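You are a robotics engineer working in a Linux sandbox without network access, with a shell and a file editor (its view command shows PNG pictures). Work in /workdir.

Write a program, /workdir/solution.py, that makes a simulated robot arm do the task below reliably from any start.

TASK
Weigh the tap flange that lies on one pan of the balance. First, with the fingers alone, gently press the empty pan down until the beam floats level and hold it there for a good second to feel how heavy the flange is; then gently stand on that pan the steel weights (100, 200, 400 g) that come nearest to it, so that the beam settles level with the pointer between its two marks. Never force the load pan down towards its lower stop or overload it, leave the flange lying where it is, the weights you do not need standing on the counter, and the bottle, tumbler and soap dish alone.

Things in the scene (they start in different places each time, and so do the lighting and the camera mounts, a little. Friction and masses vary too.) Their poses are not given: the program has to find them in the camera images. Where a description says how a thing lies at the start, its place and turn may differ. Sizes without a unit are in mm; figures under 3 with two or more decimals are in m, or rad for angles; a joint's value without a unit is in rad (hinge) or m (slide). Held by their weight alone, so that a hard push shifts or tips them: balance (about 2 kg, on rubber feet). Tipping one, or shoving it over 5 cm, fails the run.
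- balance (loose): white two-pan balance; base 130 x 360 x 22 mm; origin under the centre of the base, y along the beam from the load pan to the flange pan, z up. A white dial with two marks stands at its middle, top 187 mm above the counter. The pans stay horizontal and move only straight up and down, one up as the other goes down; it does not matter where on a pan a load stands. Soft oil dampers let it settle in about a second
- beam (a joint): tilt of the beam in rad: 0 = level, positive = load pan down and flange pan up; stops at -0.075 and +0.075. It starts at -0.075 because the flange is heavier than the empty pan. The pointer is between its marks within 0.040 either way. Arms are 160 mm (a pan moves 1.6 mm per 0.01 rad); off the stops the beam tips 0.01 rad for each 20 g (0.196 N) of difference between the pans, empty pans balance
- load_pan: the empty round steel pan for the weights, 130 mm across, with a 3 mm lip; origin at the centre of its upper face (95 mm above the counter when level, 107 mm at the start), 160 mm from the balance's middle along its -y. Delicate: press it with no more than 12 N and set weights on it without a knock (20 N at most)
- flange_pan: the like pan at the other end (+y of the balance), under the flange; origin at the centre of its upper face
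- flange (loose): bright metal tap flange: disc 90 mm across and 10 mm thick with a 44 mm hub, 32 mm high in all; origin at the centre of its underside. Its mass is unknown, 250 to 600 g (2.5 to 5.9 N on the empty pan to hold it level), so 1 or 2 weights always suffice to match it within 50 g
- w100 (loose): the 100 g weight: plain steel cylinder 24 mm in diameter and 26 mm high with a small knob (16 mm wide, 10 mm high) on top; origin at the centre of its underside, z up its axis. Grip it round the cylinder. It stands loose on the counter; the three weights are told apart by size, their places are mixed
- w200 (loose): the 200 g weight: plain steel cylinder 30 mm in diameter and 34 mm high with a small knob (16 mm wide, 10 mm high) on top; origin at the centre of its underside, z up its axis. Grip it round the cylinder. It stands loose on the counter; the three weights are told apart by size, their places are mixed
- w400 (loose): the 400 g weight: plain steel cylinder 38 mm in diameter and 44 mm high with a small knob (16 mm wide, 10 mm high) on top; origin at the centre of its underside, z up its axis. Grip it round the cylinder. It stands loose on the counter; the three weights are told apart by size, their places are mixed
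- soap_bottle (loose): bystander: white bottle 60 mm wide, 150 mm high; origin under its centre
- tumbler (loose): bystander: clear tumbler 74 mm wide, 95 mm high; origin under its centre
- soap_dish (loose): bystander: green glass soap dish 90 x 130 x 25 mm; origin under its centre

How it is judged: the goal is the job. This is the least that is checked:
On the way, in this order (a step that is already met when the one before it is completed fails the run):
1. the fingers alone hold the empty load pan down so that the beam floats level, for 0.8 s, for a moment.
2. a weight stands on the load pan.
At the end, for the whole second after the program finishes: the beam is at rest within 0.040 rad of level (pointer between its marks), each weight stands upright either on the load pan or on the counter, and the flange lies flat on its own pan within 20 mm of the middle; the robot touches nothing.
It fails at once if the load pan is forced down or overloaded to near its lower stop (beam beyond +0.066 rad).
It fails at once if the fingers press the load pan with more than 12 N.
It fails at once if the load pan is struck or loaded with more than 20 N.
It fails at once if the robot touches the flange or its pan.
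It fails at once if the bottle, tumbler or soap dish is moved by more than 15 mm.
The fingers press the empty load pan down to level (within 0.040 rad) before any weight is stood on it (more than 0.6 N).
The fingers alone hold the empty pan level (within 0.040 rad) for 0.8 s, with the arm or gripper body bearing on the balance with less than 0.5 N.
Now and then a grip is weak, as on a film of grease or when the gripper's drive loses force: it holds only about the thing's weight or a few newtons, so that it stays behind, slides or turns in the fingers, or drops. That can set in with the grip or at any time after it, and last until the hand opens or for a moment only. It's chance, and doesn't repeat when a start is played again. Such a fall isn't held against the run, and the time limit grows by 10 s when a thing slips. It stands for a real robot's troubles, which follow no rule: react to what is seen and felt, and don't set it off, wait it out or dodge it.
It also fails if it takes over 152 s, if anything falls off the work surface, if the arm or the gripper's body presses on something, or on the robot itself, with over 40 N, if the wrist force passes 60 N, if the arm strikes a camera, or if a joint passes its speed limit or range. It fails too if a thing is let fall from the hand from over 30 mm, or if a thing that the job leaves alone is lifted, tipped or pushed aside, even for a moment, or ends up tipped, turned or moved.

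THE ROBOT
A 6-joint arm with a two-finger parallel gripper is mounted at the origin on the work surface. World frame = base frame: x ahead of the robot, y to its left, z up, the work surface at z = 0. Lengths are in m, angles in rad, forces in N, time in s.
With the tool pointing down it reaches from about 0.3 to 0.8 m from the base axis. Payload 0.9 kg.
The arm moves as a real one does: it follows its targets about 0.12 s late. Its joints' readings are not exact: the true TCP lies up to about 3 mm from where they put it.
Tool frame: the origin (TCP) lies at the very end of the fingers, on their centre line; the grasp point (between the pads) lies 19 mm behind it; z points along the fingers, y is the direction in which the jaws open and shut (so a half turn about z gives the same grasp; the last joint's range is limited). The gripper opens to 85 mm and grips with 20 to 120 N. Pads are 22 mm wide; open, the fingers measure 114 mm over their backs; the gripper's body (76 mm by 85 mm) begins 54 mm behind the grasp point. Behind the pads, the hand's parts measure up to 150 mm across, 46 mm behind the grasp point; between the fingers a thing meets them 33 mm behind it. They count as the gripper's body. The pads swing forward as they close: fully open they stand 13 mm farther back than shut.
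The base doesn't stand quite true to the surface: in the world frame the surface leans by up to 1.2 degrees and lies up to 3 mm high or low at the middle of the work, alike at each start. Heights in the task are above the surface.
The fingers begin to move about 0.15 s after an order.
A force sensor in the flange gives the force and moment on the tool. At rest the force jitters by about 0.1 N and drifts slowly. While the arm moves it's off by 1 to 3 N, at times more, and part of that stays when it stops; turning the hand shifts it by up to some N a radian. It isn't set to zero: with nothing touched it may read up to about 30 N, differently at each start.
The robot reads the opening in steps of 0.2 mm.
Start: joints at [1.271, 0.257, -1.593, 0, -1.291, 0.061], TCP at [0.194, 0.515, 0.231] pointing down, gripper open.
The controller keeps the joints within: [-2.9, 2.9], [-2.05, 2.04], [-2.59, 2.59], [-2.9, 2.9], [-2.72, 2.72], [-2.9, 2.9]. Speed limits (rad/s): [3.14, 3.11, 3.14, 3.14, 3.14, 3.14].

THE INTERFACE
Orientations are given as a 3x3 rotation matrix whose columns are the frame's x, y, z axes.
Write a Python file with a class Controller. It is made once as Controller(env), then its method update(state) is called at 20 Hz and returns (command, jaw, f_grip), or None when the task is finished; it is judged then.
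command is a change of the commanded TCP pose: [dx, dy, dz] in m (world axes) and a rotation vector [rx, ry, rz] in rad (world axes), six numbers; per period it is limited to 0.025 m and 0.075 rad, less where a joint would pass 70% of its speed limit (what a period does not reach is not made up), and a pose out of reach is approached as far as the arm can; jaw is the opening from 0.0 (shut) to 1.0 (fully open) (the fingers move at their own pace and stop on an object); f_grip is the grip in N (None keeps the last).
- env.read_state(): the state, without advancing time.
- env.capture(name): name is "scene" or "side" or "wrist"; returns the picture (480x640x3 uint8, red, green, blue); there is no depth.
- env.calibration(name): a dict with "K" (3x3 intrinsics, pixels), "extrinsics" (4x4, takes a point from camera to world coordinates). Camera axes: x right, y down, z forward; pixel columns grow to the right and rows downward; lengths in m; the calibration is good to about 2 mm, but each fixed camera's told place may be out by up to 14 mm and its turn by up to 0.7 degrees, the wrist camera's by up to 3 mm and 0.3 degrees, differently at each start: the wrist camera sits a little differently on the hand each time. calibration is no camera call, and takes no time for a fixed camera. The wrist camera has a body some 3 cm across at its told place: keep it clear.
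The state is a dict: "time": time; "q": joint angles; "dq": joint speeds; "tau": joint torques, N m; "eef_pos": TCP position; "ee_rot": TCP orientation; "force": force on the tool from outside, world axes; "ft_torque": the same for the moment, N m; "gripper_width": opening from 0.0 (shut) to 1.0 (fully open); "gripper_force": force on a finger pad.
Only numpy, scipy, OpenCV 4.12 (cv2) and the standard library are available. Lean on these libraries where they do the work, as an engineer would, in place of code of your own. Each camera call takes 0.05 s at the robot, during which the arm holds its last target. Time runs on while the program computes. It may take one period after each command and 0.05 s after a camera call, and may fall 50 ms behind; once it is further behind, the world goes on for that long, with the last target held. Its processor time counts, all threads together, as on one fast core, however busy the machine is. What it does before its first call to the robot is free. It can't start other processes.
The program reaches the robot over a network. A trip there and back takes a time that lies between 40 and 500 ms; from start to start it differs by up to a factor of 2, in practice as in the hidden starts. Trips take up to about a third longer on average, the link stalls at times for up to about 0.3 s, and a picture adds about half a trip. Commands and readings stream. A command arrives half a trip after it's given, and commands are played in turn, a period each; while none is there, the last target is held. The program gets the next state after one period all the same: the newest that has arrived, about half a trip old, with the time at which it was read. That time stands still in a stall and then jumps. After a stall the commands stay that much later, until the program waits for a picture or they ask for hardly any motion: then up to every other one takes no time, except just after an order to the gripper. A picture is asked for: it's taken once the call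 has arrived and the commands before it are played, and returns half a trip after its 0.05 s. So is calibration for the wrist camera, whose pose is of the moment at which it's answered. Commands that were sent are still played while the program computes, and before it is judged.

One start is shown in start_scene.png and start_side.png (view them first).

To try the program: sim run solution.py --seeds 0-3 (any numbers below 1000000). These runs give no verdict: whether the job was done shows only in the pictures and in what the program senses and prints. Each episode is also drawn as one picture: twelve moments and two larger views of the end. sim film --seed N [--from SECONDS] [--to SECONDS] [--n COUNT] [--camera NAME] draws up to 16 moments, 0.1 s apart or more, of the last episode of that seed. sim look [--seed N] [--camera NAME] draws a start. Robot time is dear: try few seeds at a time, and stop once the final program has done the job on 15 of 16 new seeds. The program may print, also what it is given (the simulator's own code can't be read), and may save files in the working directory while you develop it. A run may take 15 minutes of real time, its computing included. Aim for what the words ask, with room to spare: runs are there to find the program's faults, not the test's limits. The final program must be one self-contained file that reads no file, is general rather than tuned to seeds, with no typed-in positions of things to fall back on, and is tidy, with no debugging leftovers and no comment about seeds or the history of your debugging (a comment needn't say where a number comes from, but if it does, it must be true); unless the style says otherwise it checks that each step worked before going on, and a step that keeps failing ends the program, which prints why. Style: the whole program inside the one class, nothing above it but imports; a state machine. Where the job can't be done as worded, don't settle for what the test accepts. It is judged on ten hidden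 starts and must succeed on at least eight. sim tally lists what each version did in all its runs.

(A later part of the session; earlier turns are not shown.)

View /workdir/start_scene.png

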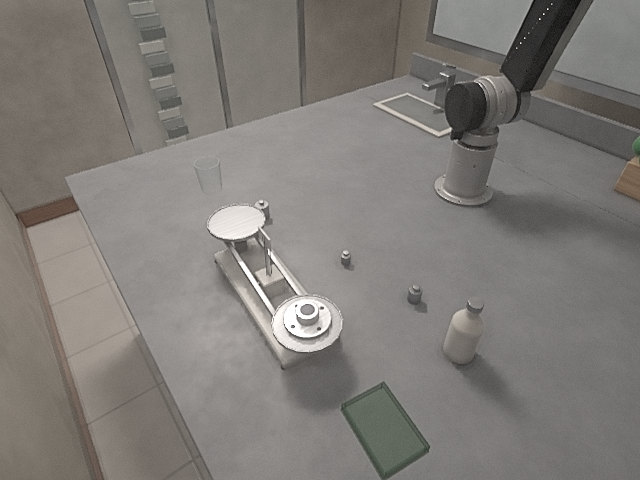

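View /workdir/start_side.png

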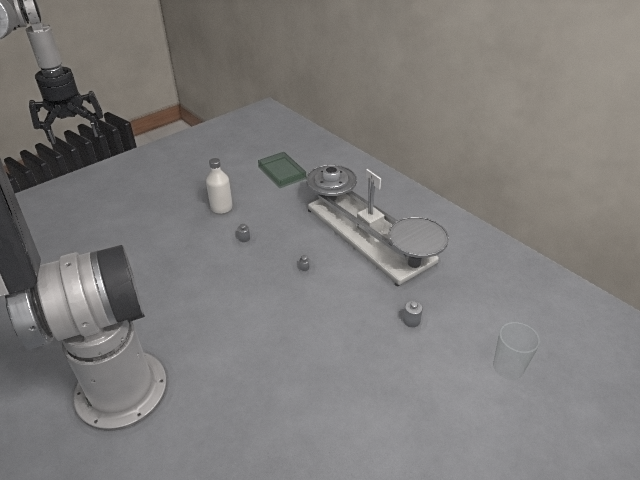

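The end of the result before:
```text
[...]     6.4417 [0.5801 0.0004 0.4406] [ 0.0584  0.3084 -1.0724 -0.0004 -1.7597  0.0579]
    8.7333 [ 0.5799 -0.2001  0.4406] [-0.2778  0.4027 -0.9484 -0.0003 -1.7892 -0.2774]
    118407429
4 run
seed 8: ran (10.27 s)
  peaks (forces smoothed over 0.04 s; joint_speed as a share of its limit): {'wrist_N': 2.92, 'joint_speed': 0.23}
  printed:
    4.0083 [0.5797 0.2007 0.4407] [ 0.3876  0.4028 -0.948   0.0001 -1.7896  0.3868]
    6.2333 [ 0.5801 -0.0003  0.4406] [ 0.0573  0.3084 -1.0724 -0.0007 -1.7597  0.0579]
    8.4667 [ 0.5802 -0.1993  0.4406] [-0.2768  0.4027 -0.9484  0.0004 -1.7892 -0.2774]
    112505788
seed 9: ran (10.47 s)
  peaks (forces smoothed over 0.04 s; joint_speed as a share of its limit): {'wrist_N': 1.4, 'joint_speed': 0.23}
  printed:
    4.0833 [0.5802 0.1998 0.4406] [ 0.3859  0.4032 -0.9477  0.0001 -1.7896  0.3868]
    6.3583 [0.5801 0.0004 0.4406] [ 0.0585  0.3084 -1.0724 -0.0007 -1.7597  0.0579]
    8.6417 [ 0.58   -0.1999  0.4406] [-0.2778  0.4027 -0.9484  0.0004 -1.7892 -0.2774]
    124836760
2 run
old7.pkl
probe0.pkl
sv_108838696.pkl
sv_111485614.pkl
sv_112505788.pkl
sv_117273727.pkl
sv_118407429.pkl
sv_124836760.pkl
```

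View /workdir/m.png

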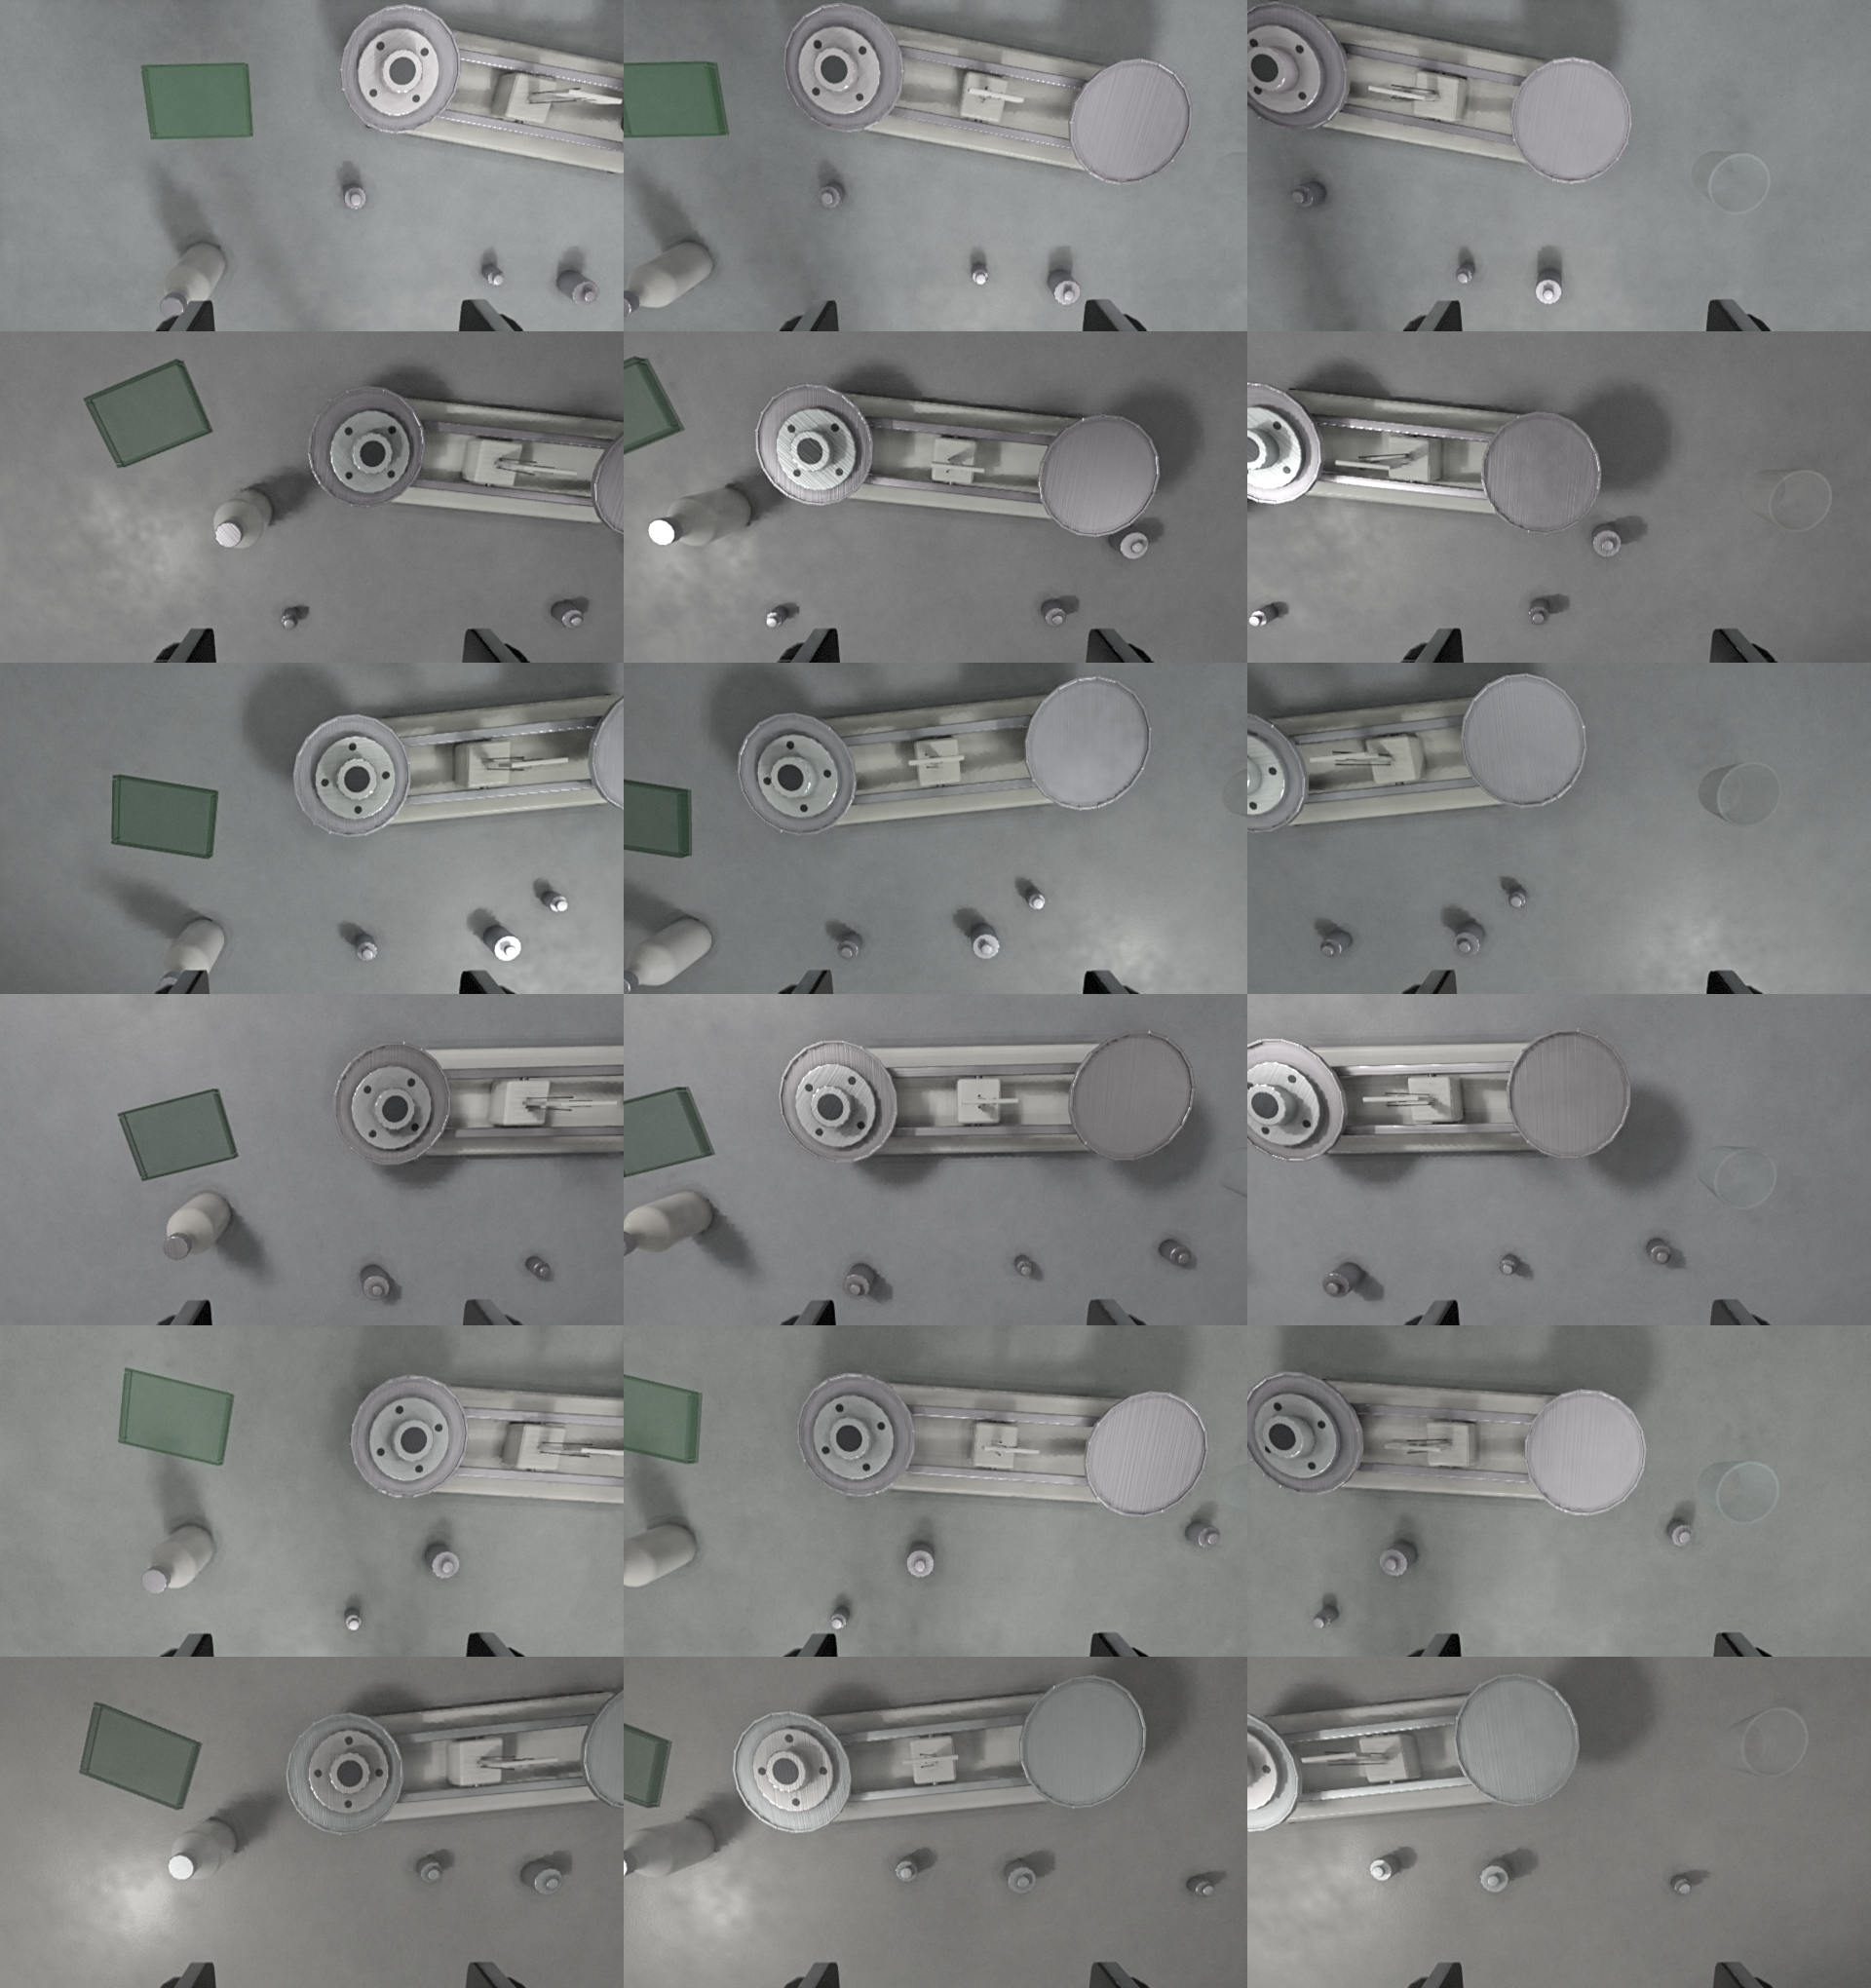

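```bash
cd /workdir; python3 -c "
import pickle,cv2,numpy as np,glob
f=sorted(glob.glob('d/sv_*'))
g=lambda i,j:pickle.load(open(f[i],'rb'))[0][2+j][1][...,::-1]
L=pickle.load(open('d/probe0.pkl','rb'))
a=[g(1,2)[70:250,230:410],g(0,1)[150:330,330:510],g(3,2)[150:330,380:560],g(5,0)[50:230,150:330],L[5][1][0:180,460:640,::-1],L[5][1][120:300,220:400,::-1]]
a=[cv2.resize(x,None,fx=3.5,fy=3.5,interpolation=cv2.INTER_CUBIC) for x in a]
cv2.imwrite('m.png',np.vstack([np.hstack(a[:3]),np.hstack(a[3:])]))"
```

View /workdir/m.png

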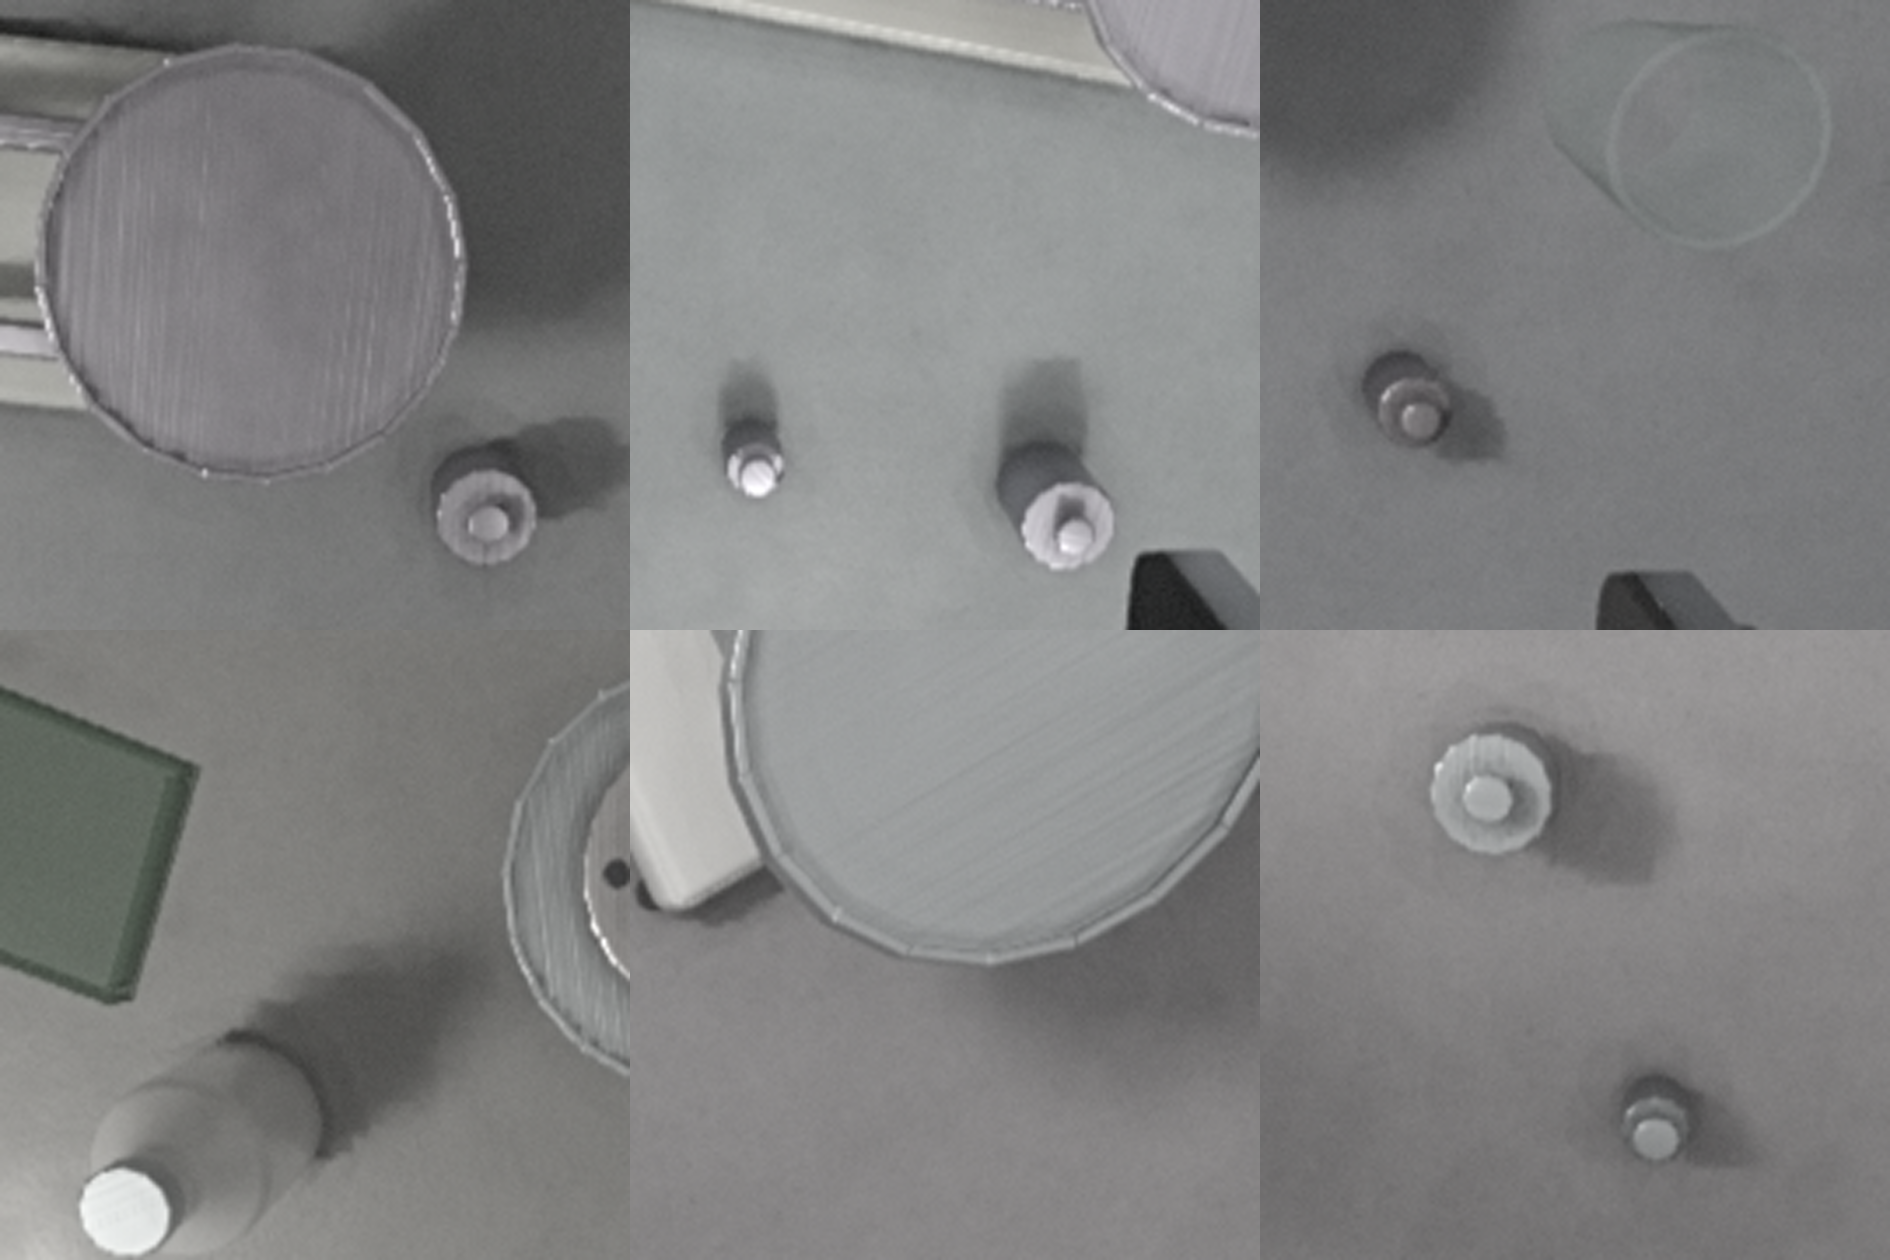

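```bash
cd /workdir; cat > per.py <<'E'
import cv2, numpy as np
from scipy import ndimage, optimize
class P:
    # Round things as stacks of coaxial cylinders: (radius, bottom, top).
    WEIGHTS = {100: ((.012, 0, .026), (.008, .026, .036)),
               200: ((.015, 0, .034), (.008, .034, .044)),
               400: ((.019, 0, .044), (.008, .044, .054))}
    PAN = ((.065, .003, .003),)
    FLANGE = ((.045, .010, .010), (.022, .032, .032))
    BOTTLE = ((.030, 0, .100), (.015, .135, .150))
    TUMBLER = ((.037, .095, .095),)
    AREA = ((.22, .90), (-.58, .58))
    CELL = .0015
    CLEAR_ROWS = 305

    def make_view(self, image, pose):
        grey = cv2.GaussianBlur(cv2.cvtColor(image, cv2.COLOR_RGB2GRAY).astype(np.float32), (0, 0), .8)
        grey = 100 * np.log(grey + 15)
        grad = np.dstack([cv2.Sobel(grey, cv2.CV_32F, 1, 0), cv2.Sobel(grey, cv2.CV_32F, 0, 1)]) / 8
        return {"grey": grey, "grad": grad, "eye": pose[:3, 3], "P": self.K @ np.linalg.inv(pose)[:3], "rows": self.CLEAR_ROWS}

    @staticmethod
    def project(view, points):
        h = points @ view["P"][:, :3].T + view["P"][:, 3]
        return h[..., :2] / h[..., 2:]

    def ring_votes(self, views, rings):
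        (x0, x1), (y0, y1) = self.AREA
        size = (int((y1 - y0) / self.CELL), int((x1 - x0) / self.CELL))
        total, seen = np.zeros(size[::-1], np.float32), np.zeros(size[::-1], np.float32)
        for radius, z in rings:
            r = radius / self.CELL
            v, u = np.mgrid[-int(r) - 3:int(r) + 4, -int(r) - 3:int(r) + 4]
            band = np.exp(-.5 * (np.hypot(u, v) - r) ** 2)
            kernel = band / band.sum() * np.exp(2j * np.arctan2(v, u))
            for view in views:
                H = view["P"] @ np.array([[0, self.CELL, x0], [self.CELL, 0, y0], [0, 0, z], [0, 0, 1]])
                flags = cv2.INTER_LINEAR | cv2.WARP_INVERSE_MAP
                part = view["grey"][:view["rows"]]
                flat = cv2.warpPerspective(part, H, size, flags=flags, borderMode=cv2.BORDER_REPLICATE)
                inside = cv2.warpPerspective(np.ones_like(part), H, size, flags=flags)
                gu, gv = cv2.Sobel(flat, -1, 1, 0) / 8, cv2.Sobel(flat, -1, 0, 1) / 8
                scale = inside / (gu * gu + gv * gv + 1.5)
                vote = (cv2.filter2D((gu * gu - gv * gv) * scale, -1, kernel.real.astype(np.float32))
                        + cv2.filter2D(2 * gu * gv * scale, -1, kernel.imag.astype(np.float32)))
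                total += cv2.dilate(vote, np.ones((5, 5), np.uint8))
                seen += cv2.blur(inside, (int(r) * 2, int(r) * 2))
        return total / np.maximum(seen + .3 * len(rings), 1)

    def peaks(self, votes, count, apart):
        n = 2 * int(apart / self.CELL) + 1
        votes = cv2.GaussianBlur(votes, (0, 0), 1.5)
        rows, cols = np.nonzero((votes == cv2.dilate(votes, np.ones((n, n), np.uint8))) & (votes > .1))
        best = np.argsort(-votes[rows, cols])[:count]
        return [(np.array([self.AREA[0][0] + rows[i] * self.CELL, self.AREA[1][0] + cols[i] * self.CELL]), float(votes[rows[i], cols[i]])) for i in best]

    @staticmethod
    def outline(shape, eye):
        """Visible edge points of a stack of cylinders and their tangents; eye is in the stack's frame."""
        points, tangents = [], []
        for i, (r, z0, z1) in enumerate(shape):
            a = np.linspace(0, 2 * np.pi, int(np.clip(r * 2500, 24, 100)), endpoint=False)
            n = np.c_[np.cos(a), np.sin(a), 0 * a]
            t = np.c_[-n[:, 1], n[:, 0], 0 * a]
            p = [r * n + [0, 0, z1]]
            tt = [t]
            away = np.hypot(*eye[:2])
            if z1 > z0 and i == 0 and away > 1.5 * r:
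                facing = n @ eye > r
                p.append(r * n[facing] + [0, 0, z0]); tt.append(t[facing])
                count = int(min(away / eye[2], 1) * (z1 - z0) / .003)
                for side in (-1, 1):
                    b = np.arctan2(eye[1], eye[0]) + side * np.arccos(r / away)
                    z = np.linspace(z0, z1, count + 2)[1:-1]
                    p.append(np.c_[r * np.cos(b) + 0 * z, r * np.sin(b) + 0 * z, z]); tt.append(np.tile([0, 0, 1.], (count, 1)))
            p, tt = np.vstack(p), np.vstack(tt)
            for r2, _, top in shape[i + 1:]:
                through = p + (eye - p) * ((top - p[:, 2]) / (eye[2] - p[:, 2]))[:, None]
                clear = np.hypot(through[:, 0], through[:, 1]) > r2 + .001
                p, tt = p[clear], tt[clear]
            points.append(p); tangents.append(tt)
        return np.vstack(points), np.vstack(tangents)

    def match_edges(self, view, shape, pos, reach):
        points, tangents = self.outline(shape, view["eye"] - pos)
        px = self.project(view, points + pos)
        along = self.project(view, points + pos + 1e-4 * tangents) - px
        normal = along[:, ::-1] * [1, -1] / np.linalg.norm(along, axis=1)[:, None]
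        inside = (px > 4).all(1) & (px[:, 0] < 635) & (px[:, 1] < view["rows"])
        points, px, normal = points[inside], px[inside], normal[inside]
        if len(points) < 8:
            return None
        steps = np.arange(-reach, reach + .01, .25)
        line = (px[:, None] + steps[:, None] * normal[:, None]).astype(np.float32)
        g = cv2.remap(view["grad"], line, None, cv2.INTER_LINEAR)
        across = (g * normal[:, None]).sum(2) ** 2
        power = (g * g).sum(2)
        strength = np.sqrt(np.maximum(2 * across - power, 0))
        best = np.argmax(strength * np.exp(-.5 * (steps / (.7 * reach)) ** 2), axis=1)
        k = np.arange(len(px))
        s = strength[k, best]
        mid = len(steps) // 2
        support = ((2 * across - power) / (power + 4))[:, mid]
        return points, normal, line[k, best], s / (s + 2), support

    def fit(self, views, shape, pos, reaches=(5, 3, 2, 1.5), z_sigma=.01):
        pos = start = np.array(pos, float)
        for reach in reaches:
            matches = [(v, m) for v in views if (m := self.match_edges(v, shape, pos, reach))]
            if not matches:
                return pos, 0.
            def residuals(p):
                r = [w * ((self.project(v, pts + p) - found) * n).sum(1) for v, (pts, n, found, w, _) in matches]
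                return np.r_[np.concatenate(r), (p[2] - start[2]) / z_sigma]
            pos = optimize.least_squares(residuals, pos, loss="soft_l1", f_scale=reach / 4, x_scale=.001, max_nfev=6).x
        support = [m[4] for v in views if (m := self.match_edges(v, shape, pos, 1))]
        return pos, float(np.concatenate(support).mean()) if support else 0.
E
cat > t1.py <<'E'
import pickle,glob,time,cv2,numpy as np
from per import P
cv2.setNumThreads(1)
np.set_printoptions(precision=4,suppress=True,linewidth=200)
out=[]
for f in sorted(glob.glob('d/sv_*'))+['d/old7.pkl']:
    L,_=pickle.load(open(f,'rb')); p=P(); p.K=L[2][2]['K']; print(f)
    V=[p.make_view(l[1],l[2]['extrinsics']) for l in L[2:]]
    ims=[l[1][...,::-1].copy() for l in L[2:]]
    def draw(shape,pos,c):
        for v,im in zip(V,ims):
            for q in p.project(v,p.outline(shape,v['eye']-pos)[0]+pos): cv2.circle(im,tuple(np.round(q).astype(int)),0,c,-1)
    t=time.process_time()
    for name,shape,z,n in [('load',p.PAN,.107,2),('fpan',p.PAN,.083,2),('flange',p.FLANGE,.083,2),('bottle',p.BOTTLE,0,2),('tumbler',p.TUMBLER,0,2)]+[(m,s,0,4) for m,s in p.WEIGHTS.items()]:
        pk=p.peaks(p.ring_votes(V,[(r,z+t1) for r,_,t1 in shape]),n,.015)
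        for i,(xy,sc) in enumerate(pk):
            pos,s=p.fit(V,shape,[*xy,z]); print('  ',name,xy,round(sc,2),pos,round(s,2))
            if i==0: draw(shape,pos,(0,0,255))
    print(time.process_time()-t)
    if len(ims)==3: out.append(np.hstack(ims)[:320])
cv2.imwrite('m.png',np.vstack(out))
E
python3 t1.py
```

```text
d/sv_108838696.pkl
   load [ 0.6385 -0.1975] 0.56 [ 0.6392 -0.1989  0.1034] 0.72
   load [0.7945 0.0365] 0.41 [0.796  0.0372 0.0986] 0.33
   fpan [ 0.64   -0.2035] 0.6 [ 0.6395 -0.2011  0.0948] 0.65
   fpan [0.6955 0.1175] 0.57 [0.6955 0.1163 0.0803] 0.68
   flange [0.691  0.1175] 0.69 [0.6924 0.1197 0.0812] 0.77
   flange [0.7765 0.0425] 0.34 [0.778  0.0441 0.0744] 0.32
   bottle [0.6865 0.1205] 0.45 [ 0.6849  0.1227 -0.0029] 0.3
   bottle [0.439 0.368] 0.34 [ 0.4377  0.3739 -0.0054] 0.52
   tumbler [0.697 0.134] 0.55 [0.6971 0.1325 0.004 ] 0.47
   tumbler [ 0.568  -0.3955] 0.42 [ 0.5665 -0.4041 -0.0205] 0.52
   100 [ 0.394  -0.1735] 0.53 [ 0.3968 -0.1726  0.0011] 0.32
   100 [0.5395 0.1595] 0.5 [0.5401 0.157  0.0046] 0.46
   100 [ 0.424 -0.046] 0.48 [ 0.4236 -0.0461 -0.0028] 0.59
   100 [0.3895 0.416 ] 0.47 [0.3908 0.4143 0.0041] 0.4
   200 [ 0.3985 -0.169 ] 0.65 [ 0.4014 -0.1668  0.0011] 0.44
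   200 [0.541  0.1565] 0.49 [ 0.5409  0.1583 -0.0007] 0.54
   200 [0.3955 0.4085] 0.42 [0.3928 0.4097 0.0061] 0.26
   200 [0.7825 0.1175] 0.37 [0.7823 0.1164 0.0093] 0.2
   400 [ 0.4015 -0.166 ] 0.7 [ 0.4056 -0.1681 -0.0036] 0.7
   400 [0.4015 0.4025] 0.4 [0.4007 0.4033 0.0048] 0.08
   400 [0.544  0.1535] 0.39 [ 0.5421  0.1548 -0.0018] 0.29
   400 [0.7795 0.017 ] 0.36 [0.7791 0.0191 0.0024] 0.16
1.5878440299999999
d/sv_111485614.pkl
   load [ 0.6145 -0.1675] 0.62 [ 0.615  -0.1669  0.1069] 0.68
   load [0.649 0.143] 0.4 [0.6465 0.1493 0.0888] 0.6
   fpan [0.646 0.152] 0.59 [0.6452 0.1514 0.0842] 0.7
   fpan [ 0.613 -0.172] 0.56 [ 0.6151 -0.1686  0.0966] 0.65
   flange [0.6415 0.1505] 0.64 [0.6409 0.1497 0.0826] 0.7
   flange [ 0.6355 -0.079 ] 0.31 [ 0.6362 -0.079   0.081 ] 0.24
   bottle [0.6475 0.1445] 0.45 [ 0.6485  0.1447 -0.0064] 0.28
   bottle [0.5605 0.3005] 0.41 [ 0.5593  0.3036 -0.0037] 0.42
   tumbler [0.655  0.1505] 0.54 [ 0.6535  0.1503 -0.0013] 0.53
   tumbler [ 0.586  -0.4645] 0.42 [ 0.5826 -0.4811 -0.0277] 0.61
   100 [ 0.4105 -0.154 ] 0.54 [ 0.4118 -0.1527  0.0015] 0.54
   100 [ 0.517 -0.253] 0.51 [ 0.5201 -0.2529  0.0006] 0.42
   100 [0.406 0.251] 0.45 [0.4071 0.2489 0.0006] 0.56
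   100 [0.421  0.2285] 0.42 [ 0.4168  0.2326 -0.0056] 0.35
   200 [ 0.4135 -0.151 ] 0.55 [ 0.4126 -0.1537 -0.0025] 0.58
   200 [ 0.5185 -0.2485] 0.54 [ 0.5192 -0.246   0.0041] 0.6
   200 [0.409  0.2465] 0.39 [ 0.4051  0.2484 -0.0046] 0.35
   200 [0.5305 0.3305] 0.32 [ 0.5301  0.3307 -0.0009] 0.25
   400 [ 0.5215 -0.2455] 0.58 [ 0.5217 -0.2464 -0.0004] 0.63
   400 [ 0.421 -0.148] 0.4 [ 0.4198 -0.1501 -0.0075] 0.29
   400 [0.418  0.2375] 0.3 [0.4201 0.2397 0.0032] 0.25
   400 [0.6475 0.1715] 0.28 [ 0.6466  0.1728 -0.0071] 0.27
1.733808299
d/sv_112505788.pkl
   load [ 0.6805 -0.148 ] 0.64 [ 0.6813 -0.1463  0.1091] 0.7
   load [0.6475 0.17  ] 0.47 [0.648  0.1712 0.0907] 0.71
   fpan [0.649  0.1715] 0.64 [0.6487 0.1704 0.0838] 0.67
   fpan [ 0.6835 -0.154 ] 0.56 [ 0.683  -0.1492  0.0986] 0.62
   flange [0.6475 0.167 ] 0.7 [0.6466 0.1668 0.0862] 0.77
   flange [0.7825 0.0395] 0.31 [0.7827 0.0405 0.0701] 0.25
   bottle [0.652 0.164] 0.47 [ 0.6527  0.1653 -0.006 ] 0.17
   bottle [0.415  0.3725] 0.31 [0.418  0.3769 0.0002] 0.56
   tumbler [0.658  0.1805] 0.54 [ 0.6587  0.1803 -0.0007] 0.49
   tumbler [0.643  0.1565] 0.52 [0.6453 0.1583 0.0017] 0.48
   100 [ 0.4795 -0.1255] 0.51 [ 0.4792 -0.125  -0.0006] 0.49
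   100 [ 0.4165 -0.0535] 0.47 [ 0.4194 -0.0528  0.0015] 0.23
   100 [0.4075 0.1415] 0.44 [0.4134 0.1381 0.0102] 0.45
   100 [0.391 0.377] 0.35 [0.4049 0.3635 0.0264] 0.12
   200 [ 0.4195 -0.055 ] 0.51 [ 0.4216 -0.0554  0.002 ] 0.39
   200 [0.4105 0.1385] 0.51 [ 0.4111  0.1404 -0.0001] 0.49
   200 [ 0.4825 -0.1225] 0.39 [ 0.4814 -0.1243 -0.0052] 0.43
   200 [0.6445 0.203 ] 0.39 [ 0.6457  0.2016 -0.0022] 0.32
   400 [ 0.421 -0.055] 0.54 [ 0.4199 -0.054   0.0002] 0.56
   400 [0.6445 0.2   ] 0.42 [0.645  0.1989 0.0031] 0.37
   400 [0.415  0.1355] 0.37 [ 0.408   0.138  -0.0079] 0.27
   400 [0.6505 0.164 ] 0.3 [0.6499 0.1628 0.0036] 0.22
1.6901996500000003
d/sv_117273727.pkl
   load [ 0.658  -0.1975] 0.58 [ 0.6575 -0.1965  0.1084] 0.74
   load [0.6535 0.116 ] 0.4 [0.653  0.1203 0.0922] 0.54
   fpan [ 0.6595 -0.202 ] 0.58 [ 0.6576 -0.1985  0.0972] 0.59
   fpan [0.652  0.1235] 0.58 [0.6521 0.1228 0.0862] 0.6
   flange [0.6505 0.1265] 0.64 [0.6492 0.1261 0.0861] 0.71
   flange [ 0.643 -0.106] 0.26 [ 0.6419 -0.1041  0.0804] 0.18
   bottle [0.649 0.11 ] 0.44 [ 0.6498  0.1104 -0.0028] 0.3
   bottle [0.5035 0.362 ] 0.4 [0.5054 0.3611 0.0026] 0.52
   tumbler [0.6535 0.116 ] 0.55 [ 0.6532  0.1185 -0.0004] 0.48
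   tumbler [0.6355 0.128 ] 0.55 [0.6352 0.1293 0.0001] 0.54
   100 [ 0.448  -0.3265] 0.54 [ 0.4492 -0.327  -0.0021] 0.39
   100 [ 0.4285 -0.1075] 0.5 [ 0.4277 -0.1095  0.    ] 0.61
   100 [0.3955 0.1295] 0.49 [0.3945 0.1286 0.0001] 0.17
   100 [ 0.67 -0.07] 0.32 [ 0.6721 -0.0707  0.0003] 0.21
   200 [0.4   0.131] 0.61 [0.4066 0.1292 0.0041] 0.44
   200 [ 0.451 -0.322] 0.56 [ 0.4499 -0.3243 -0.0016] 0.7
   200 [ 0.433 -0.106] 0.45 [ 0.4274 -0.1102 -0.0074] 0.39
   200 [0.6535 0.1505] 0.31 [ 0.6499  0.1514 -0.0015] 0.29
   400 [0.4045 0.128 ] 0.65 [0.4071 0.1277 0.0002] 0.64
   400 [ 0.457 -0.316] 0.5 [ 0.4581 -0.3182 -0.0016] 0.33
   400 [ 0.4375 -0.1075] 0.31 [ 0.4354 -0.1093 -0.0052] 0.19
   400 [0.649  0.0155] 0.28 [0.6469 0.0159 0.0015] 0.18
1.7083931989999996
d/sv_118407429.pkl
   load [ 0.631  -0.2155] 0.58 [ 0.6318 -0.2149  0.1087] 0.73
   load [0.6475 0.1085] 0.38 [0.6485 0.1073 0.0977] 0.47
   fpan [ 0.631  -0.2215] 0.58 [ 0.6317 -0.218   0.0978] 0.68
   fpan [0.6505 0.1055] 0.57 [0.651  0.1045 0.0843] 0.66
   flange [0.649 0.107] 0.71 [0.6488 0.1065 0.0865] 0.76
   flange [0.5875 0.3635] 0.21 [0.588  0.3649 0.0801] 0.16
   bottle [0.649 0.104] 0.45 [ 0.6489  0.1054 -0.0038] 0.25
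   bottle [0.502  0.3845] 0.33 [0.5028 0.3844 0.0015] 0.54
   tumbler [0.661 0.104] 0.57 [ 0.6605  0.1059 -0.0039] 0.48
   tumbler [0.637  0.1115] 0.57 [ 0.6378  0.1119 -0.0074] 0.51
   100 [0.391 0.158] 0.7 [0.396  0.1574 0.0047] 0.56
   100 [ 0.52  -0.352] 0.46 [ 0.5221 -0.3466  0.0093] 0.47
   100 [0.4795 0.038 ] 0.43 [ 0.4802  0.0362 -0.0012] 0.31
   100 [ 0.634 -0.025] 0.35 [ 0.6353 -0.0245 -0.0025] 0.24
   200 [0.394 0.155] 0.6 [0.3943 0.1575 0.0053] 0.43
   200 [0.4825 0.038 ] 0.54 [0.4834 0.0387 0.0031] 0.5
   200 [ 0.5215 -0.349 ] 0.46 [ 0.5232 -0.3487  0.0027] 0.54
   200 [0.646 0.131] 0.3 [ 0.6473  0.1278 -0.0002] 0.26
   400 [0.4855 0.038 ] 0.58 [0.4881 0.0376 0.003 ] 0.65
   400 [ 0.526  -0.3415] 0.41 [ 0.5253 -0.339   0.0026] 0.23
   400 [0.4    0.1505] 0.38 [ 0.3955  0.1497 -0.0037] 0.16
   400 [ 0.6535 -0.0475] 0.29 [ 0.6526 -0.0479 -0.0027] 0.19
1.755030650000001
d/sv_124836760.pkl
   load [ 0.676  -0.1435] 0.64 [ 0.6762 -0.142   0.1098] 0.77
   load [0.643  0.1745] 0.47 [0.6433 0.1765 0.0887] 0.75
   fpan [0.643 0.179] 0.64 [0.6434 0.1764 0.0863] 0.78
   fpan [ 0.6775 -0.1465] 0.54 [ 0.6766 -0.1431  0.0998] 0.64
   flange [0.646 0.173] 0.64 [0.646  0.1742 0.0844] 0.7
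   flange [ 0.6715 -0.055 ] 0.29 [ 0.6713 -0.0552  0.0806] 0.23
   bottle [0.6505 0.167 ] 0.49 [ 0.6504  0.1665 -0.0046] 0.26
   bottle [0.553 0.35 ] 0.3 [0.5522 0.3537 0.0005] 0.4
   tumbler [0.64   0.1655] 0.55 [0.6424 0.166  0.0011] 0.47
   tumbler [ 0.6775 -0.421 ] 0.4 [ 0.6795 -0.4335 -0.023 ] 0.55
   100 [0.514  0.0575] 0.53 [0.5155 0.0572 0.004 ] 0.53
   100 [ 0.4915 -0.352 ] 0.47 [ 0.4925 -0.3529  0.002 ] 0.56
   100 [ 0.5035 -0.103 ] 0.45 [ 0.5032 -0.1027 -0.0011] 0.32
   100 [0.532 0.035] 0.38 [0.531  0.0344 0.0003] 0.39
   200 [0.517  0.0575] 0.55 [0.5179 0.0559 0.0011] 0.59
   200 [ 0.505  -0.0985] 0.54 [ 0.5064 -0.096   0.0078] 0.49
   200 [ 0.4975 -0.3475] 0.44 [ 0.4989 -0.3481 -0.0007] 0.31
   200 [0.6445 0.2075] 0.39 [0.6464 0.2049 0.0028] 0.38
   400 [ 0.508 -0.097] 0.56 [ 0.5075 -0.0979  0.0003] 0.56
   400 [0.5215 0.056 ] 0.42 [ 0.5204  0.0568 -0.001 ] 0.23
   400 [ 0.499 -0.343] 0.37 [ 0.4935 -0.3527 -0.0219] 0.3
   400 [0.6475 0.2045] 0.35 [0.6477 0.2031 0.0057] 0.33
1.751930839
d/old7.pkl
   load [ 0.616  -0.0925] 0.62 [ 0.6154 -0.0926  0.1065] 0.75
   load [0.652 0.218] 0.36 [0.6528 0.2239 0.0888] 0.74
   fpan [0.6535 0.2255] 0.56 [0.6527 0.2246 0.0871] 0.76
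   fpan [ 0.616 -0.097] 0.47 [ 0.6149 -0.0936  0.0995] 0.7
   flange [0.658 0.227] 0.57 [0.6572 0.2283 0.0772] 0.83
   flange [0.5185 0.338 ] 0.23 [0.5143 0.345  0.062 ] 0.22
   bottle [0.652 0.218] 0.51 [ 0.6507  0.216  -0.0015] 0.38
   bottle [0.5065 0.35  ] 0.4 [ 0.5039  0.3537 -0.0111] 0.68
   tumbler [0.6535 0.215 ] 0.5 [ 0.6547  0.2178 -0.0122] 0.6
   tumbler [0.649  0.2375] 0.45 [ 0.6498  0.2436 -0.0337] 0.55
   100 [ 0.5125 -0.043 ] 0.52 [ 0.5132 -0.043   0.0005] 0.46
   100 [0.466 0.152] 0.48 [0.4673 0.1489 0.0028] 0.4
   100 [ 0.4645 -0.178 ] 0.45 [ 0.4626 -0.179   0.0009] 0.62
   100 [0.6535 0.098 ] 0.36 [0.6558 0.0978 0.0028] 0.25
   200 [0.4675 0.149 ] 0.54 [0.4697 0.1481 0.0006] 0.46
   200 [ 0.514  -0.0415] 0.53 [ 0.5128 -0.0421  0.0005] 0.64
   200 [0.6625 0.242 ] 0.47 [0.6613 0.2408 0.0075] 0.69
   200 [ 0.4675 -0.175 ] 0.42 [ 0.4614 -0.1787 -0.0063] 0.34
   400 [0.472 0.146] 0.57 [0.4716 0.1457 0.0014] 0.6
   400 [0.658 0.242] 0.43 [ 0.6562  0.2423 -0.0001] 0.6
   400 [ 0.5155 -0.04  ] 0.41 [ 0.5168 -0.041   0.0048] 0.24
   400 [0.6205 0.011 ] 0.28 [0.6182 0.0116 0.0023] 0.2
1.2012315299999994
```

View /workdir/m.png

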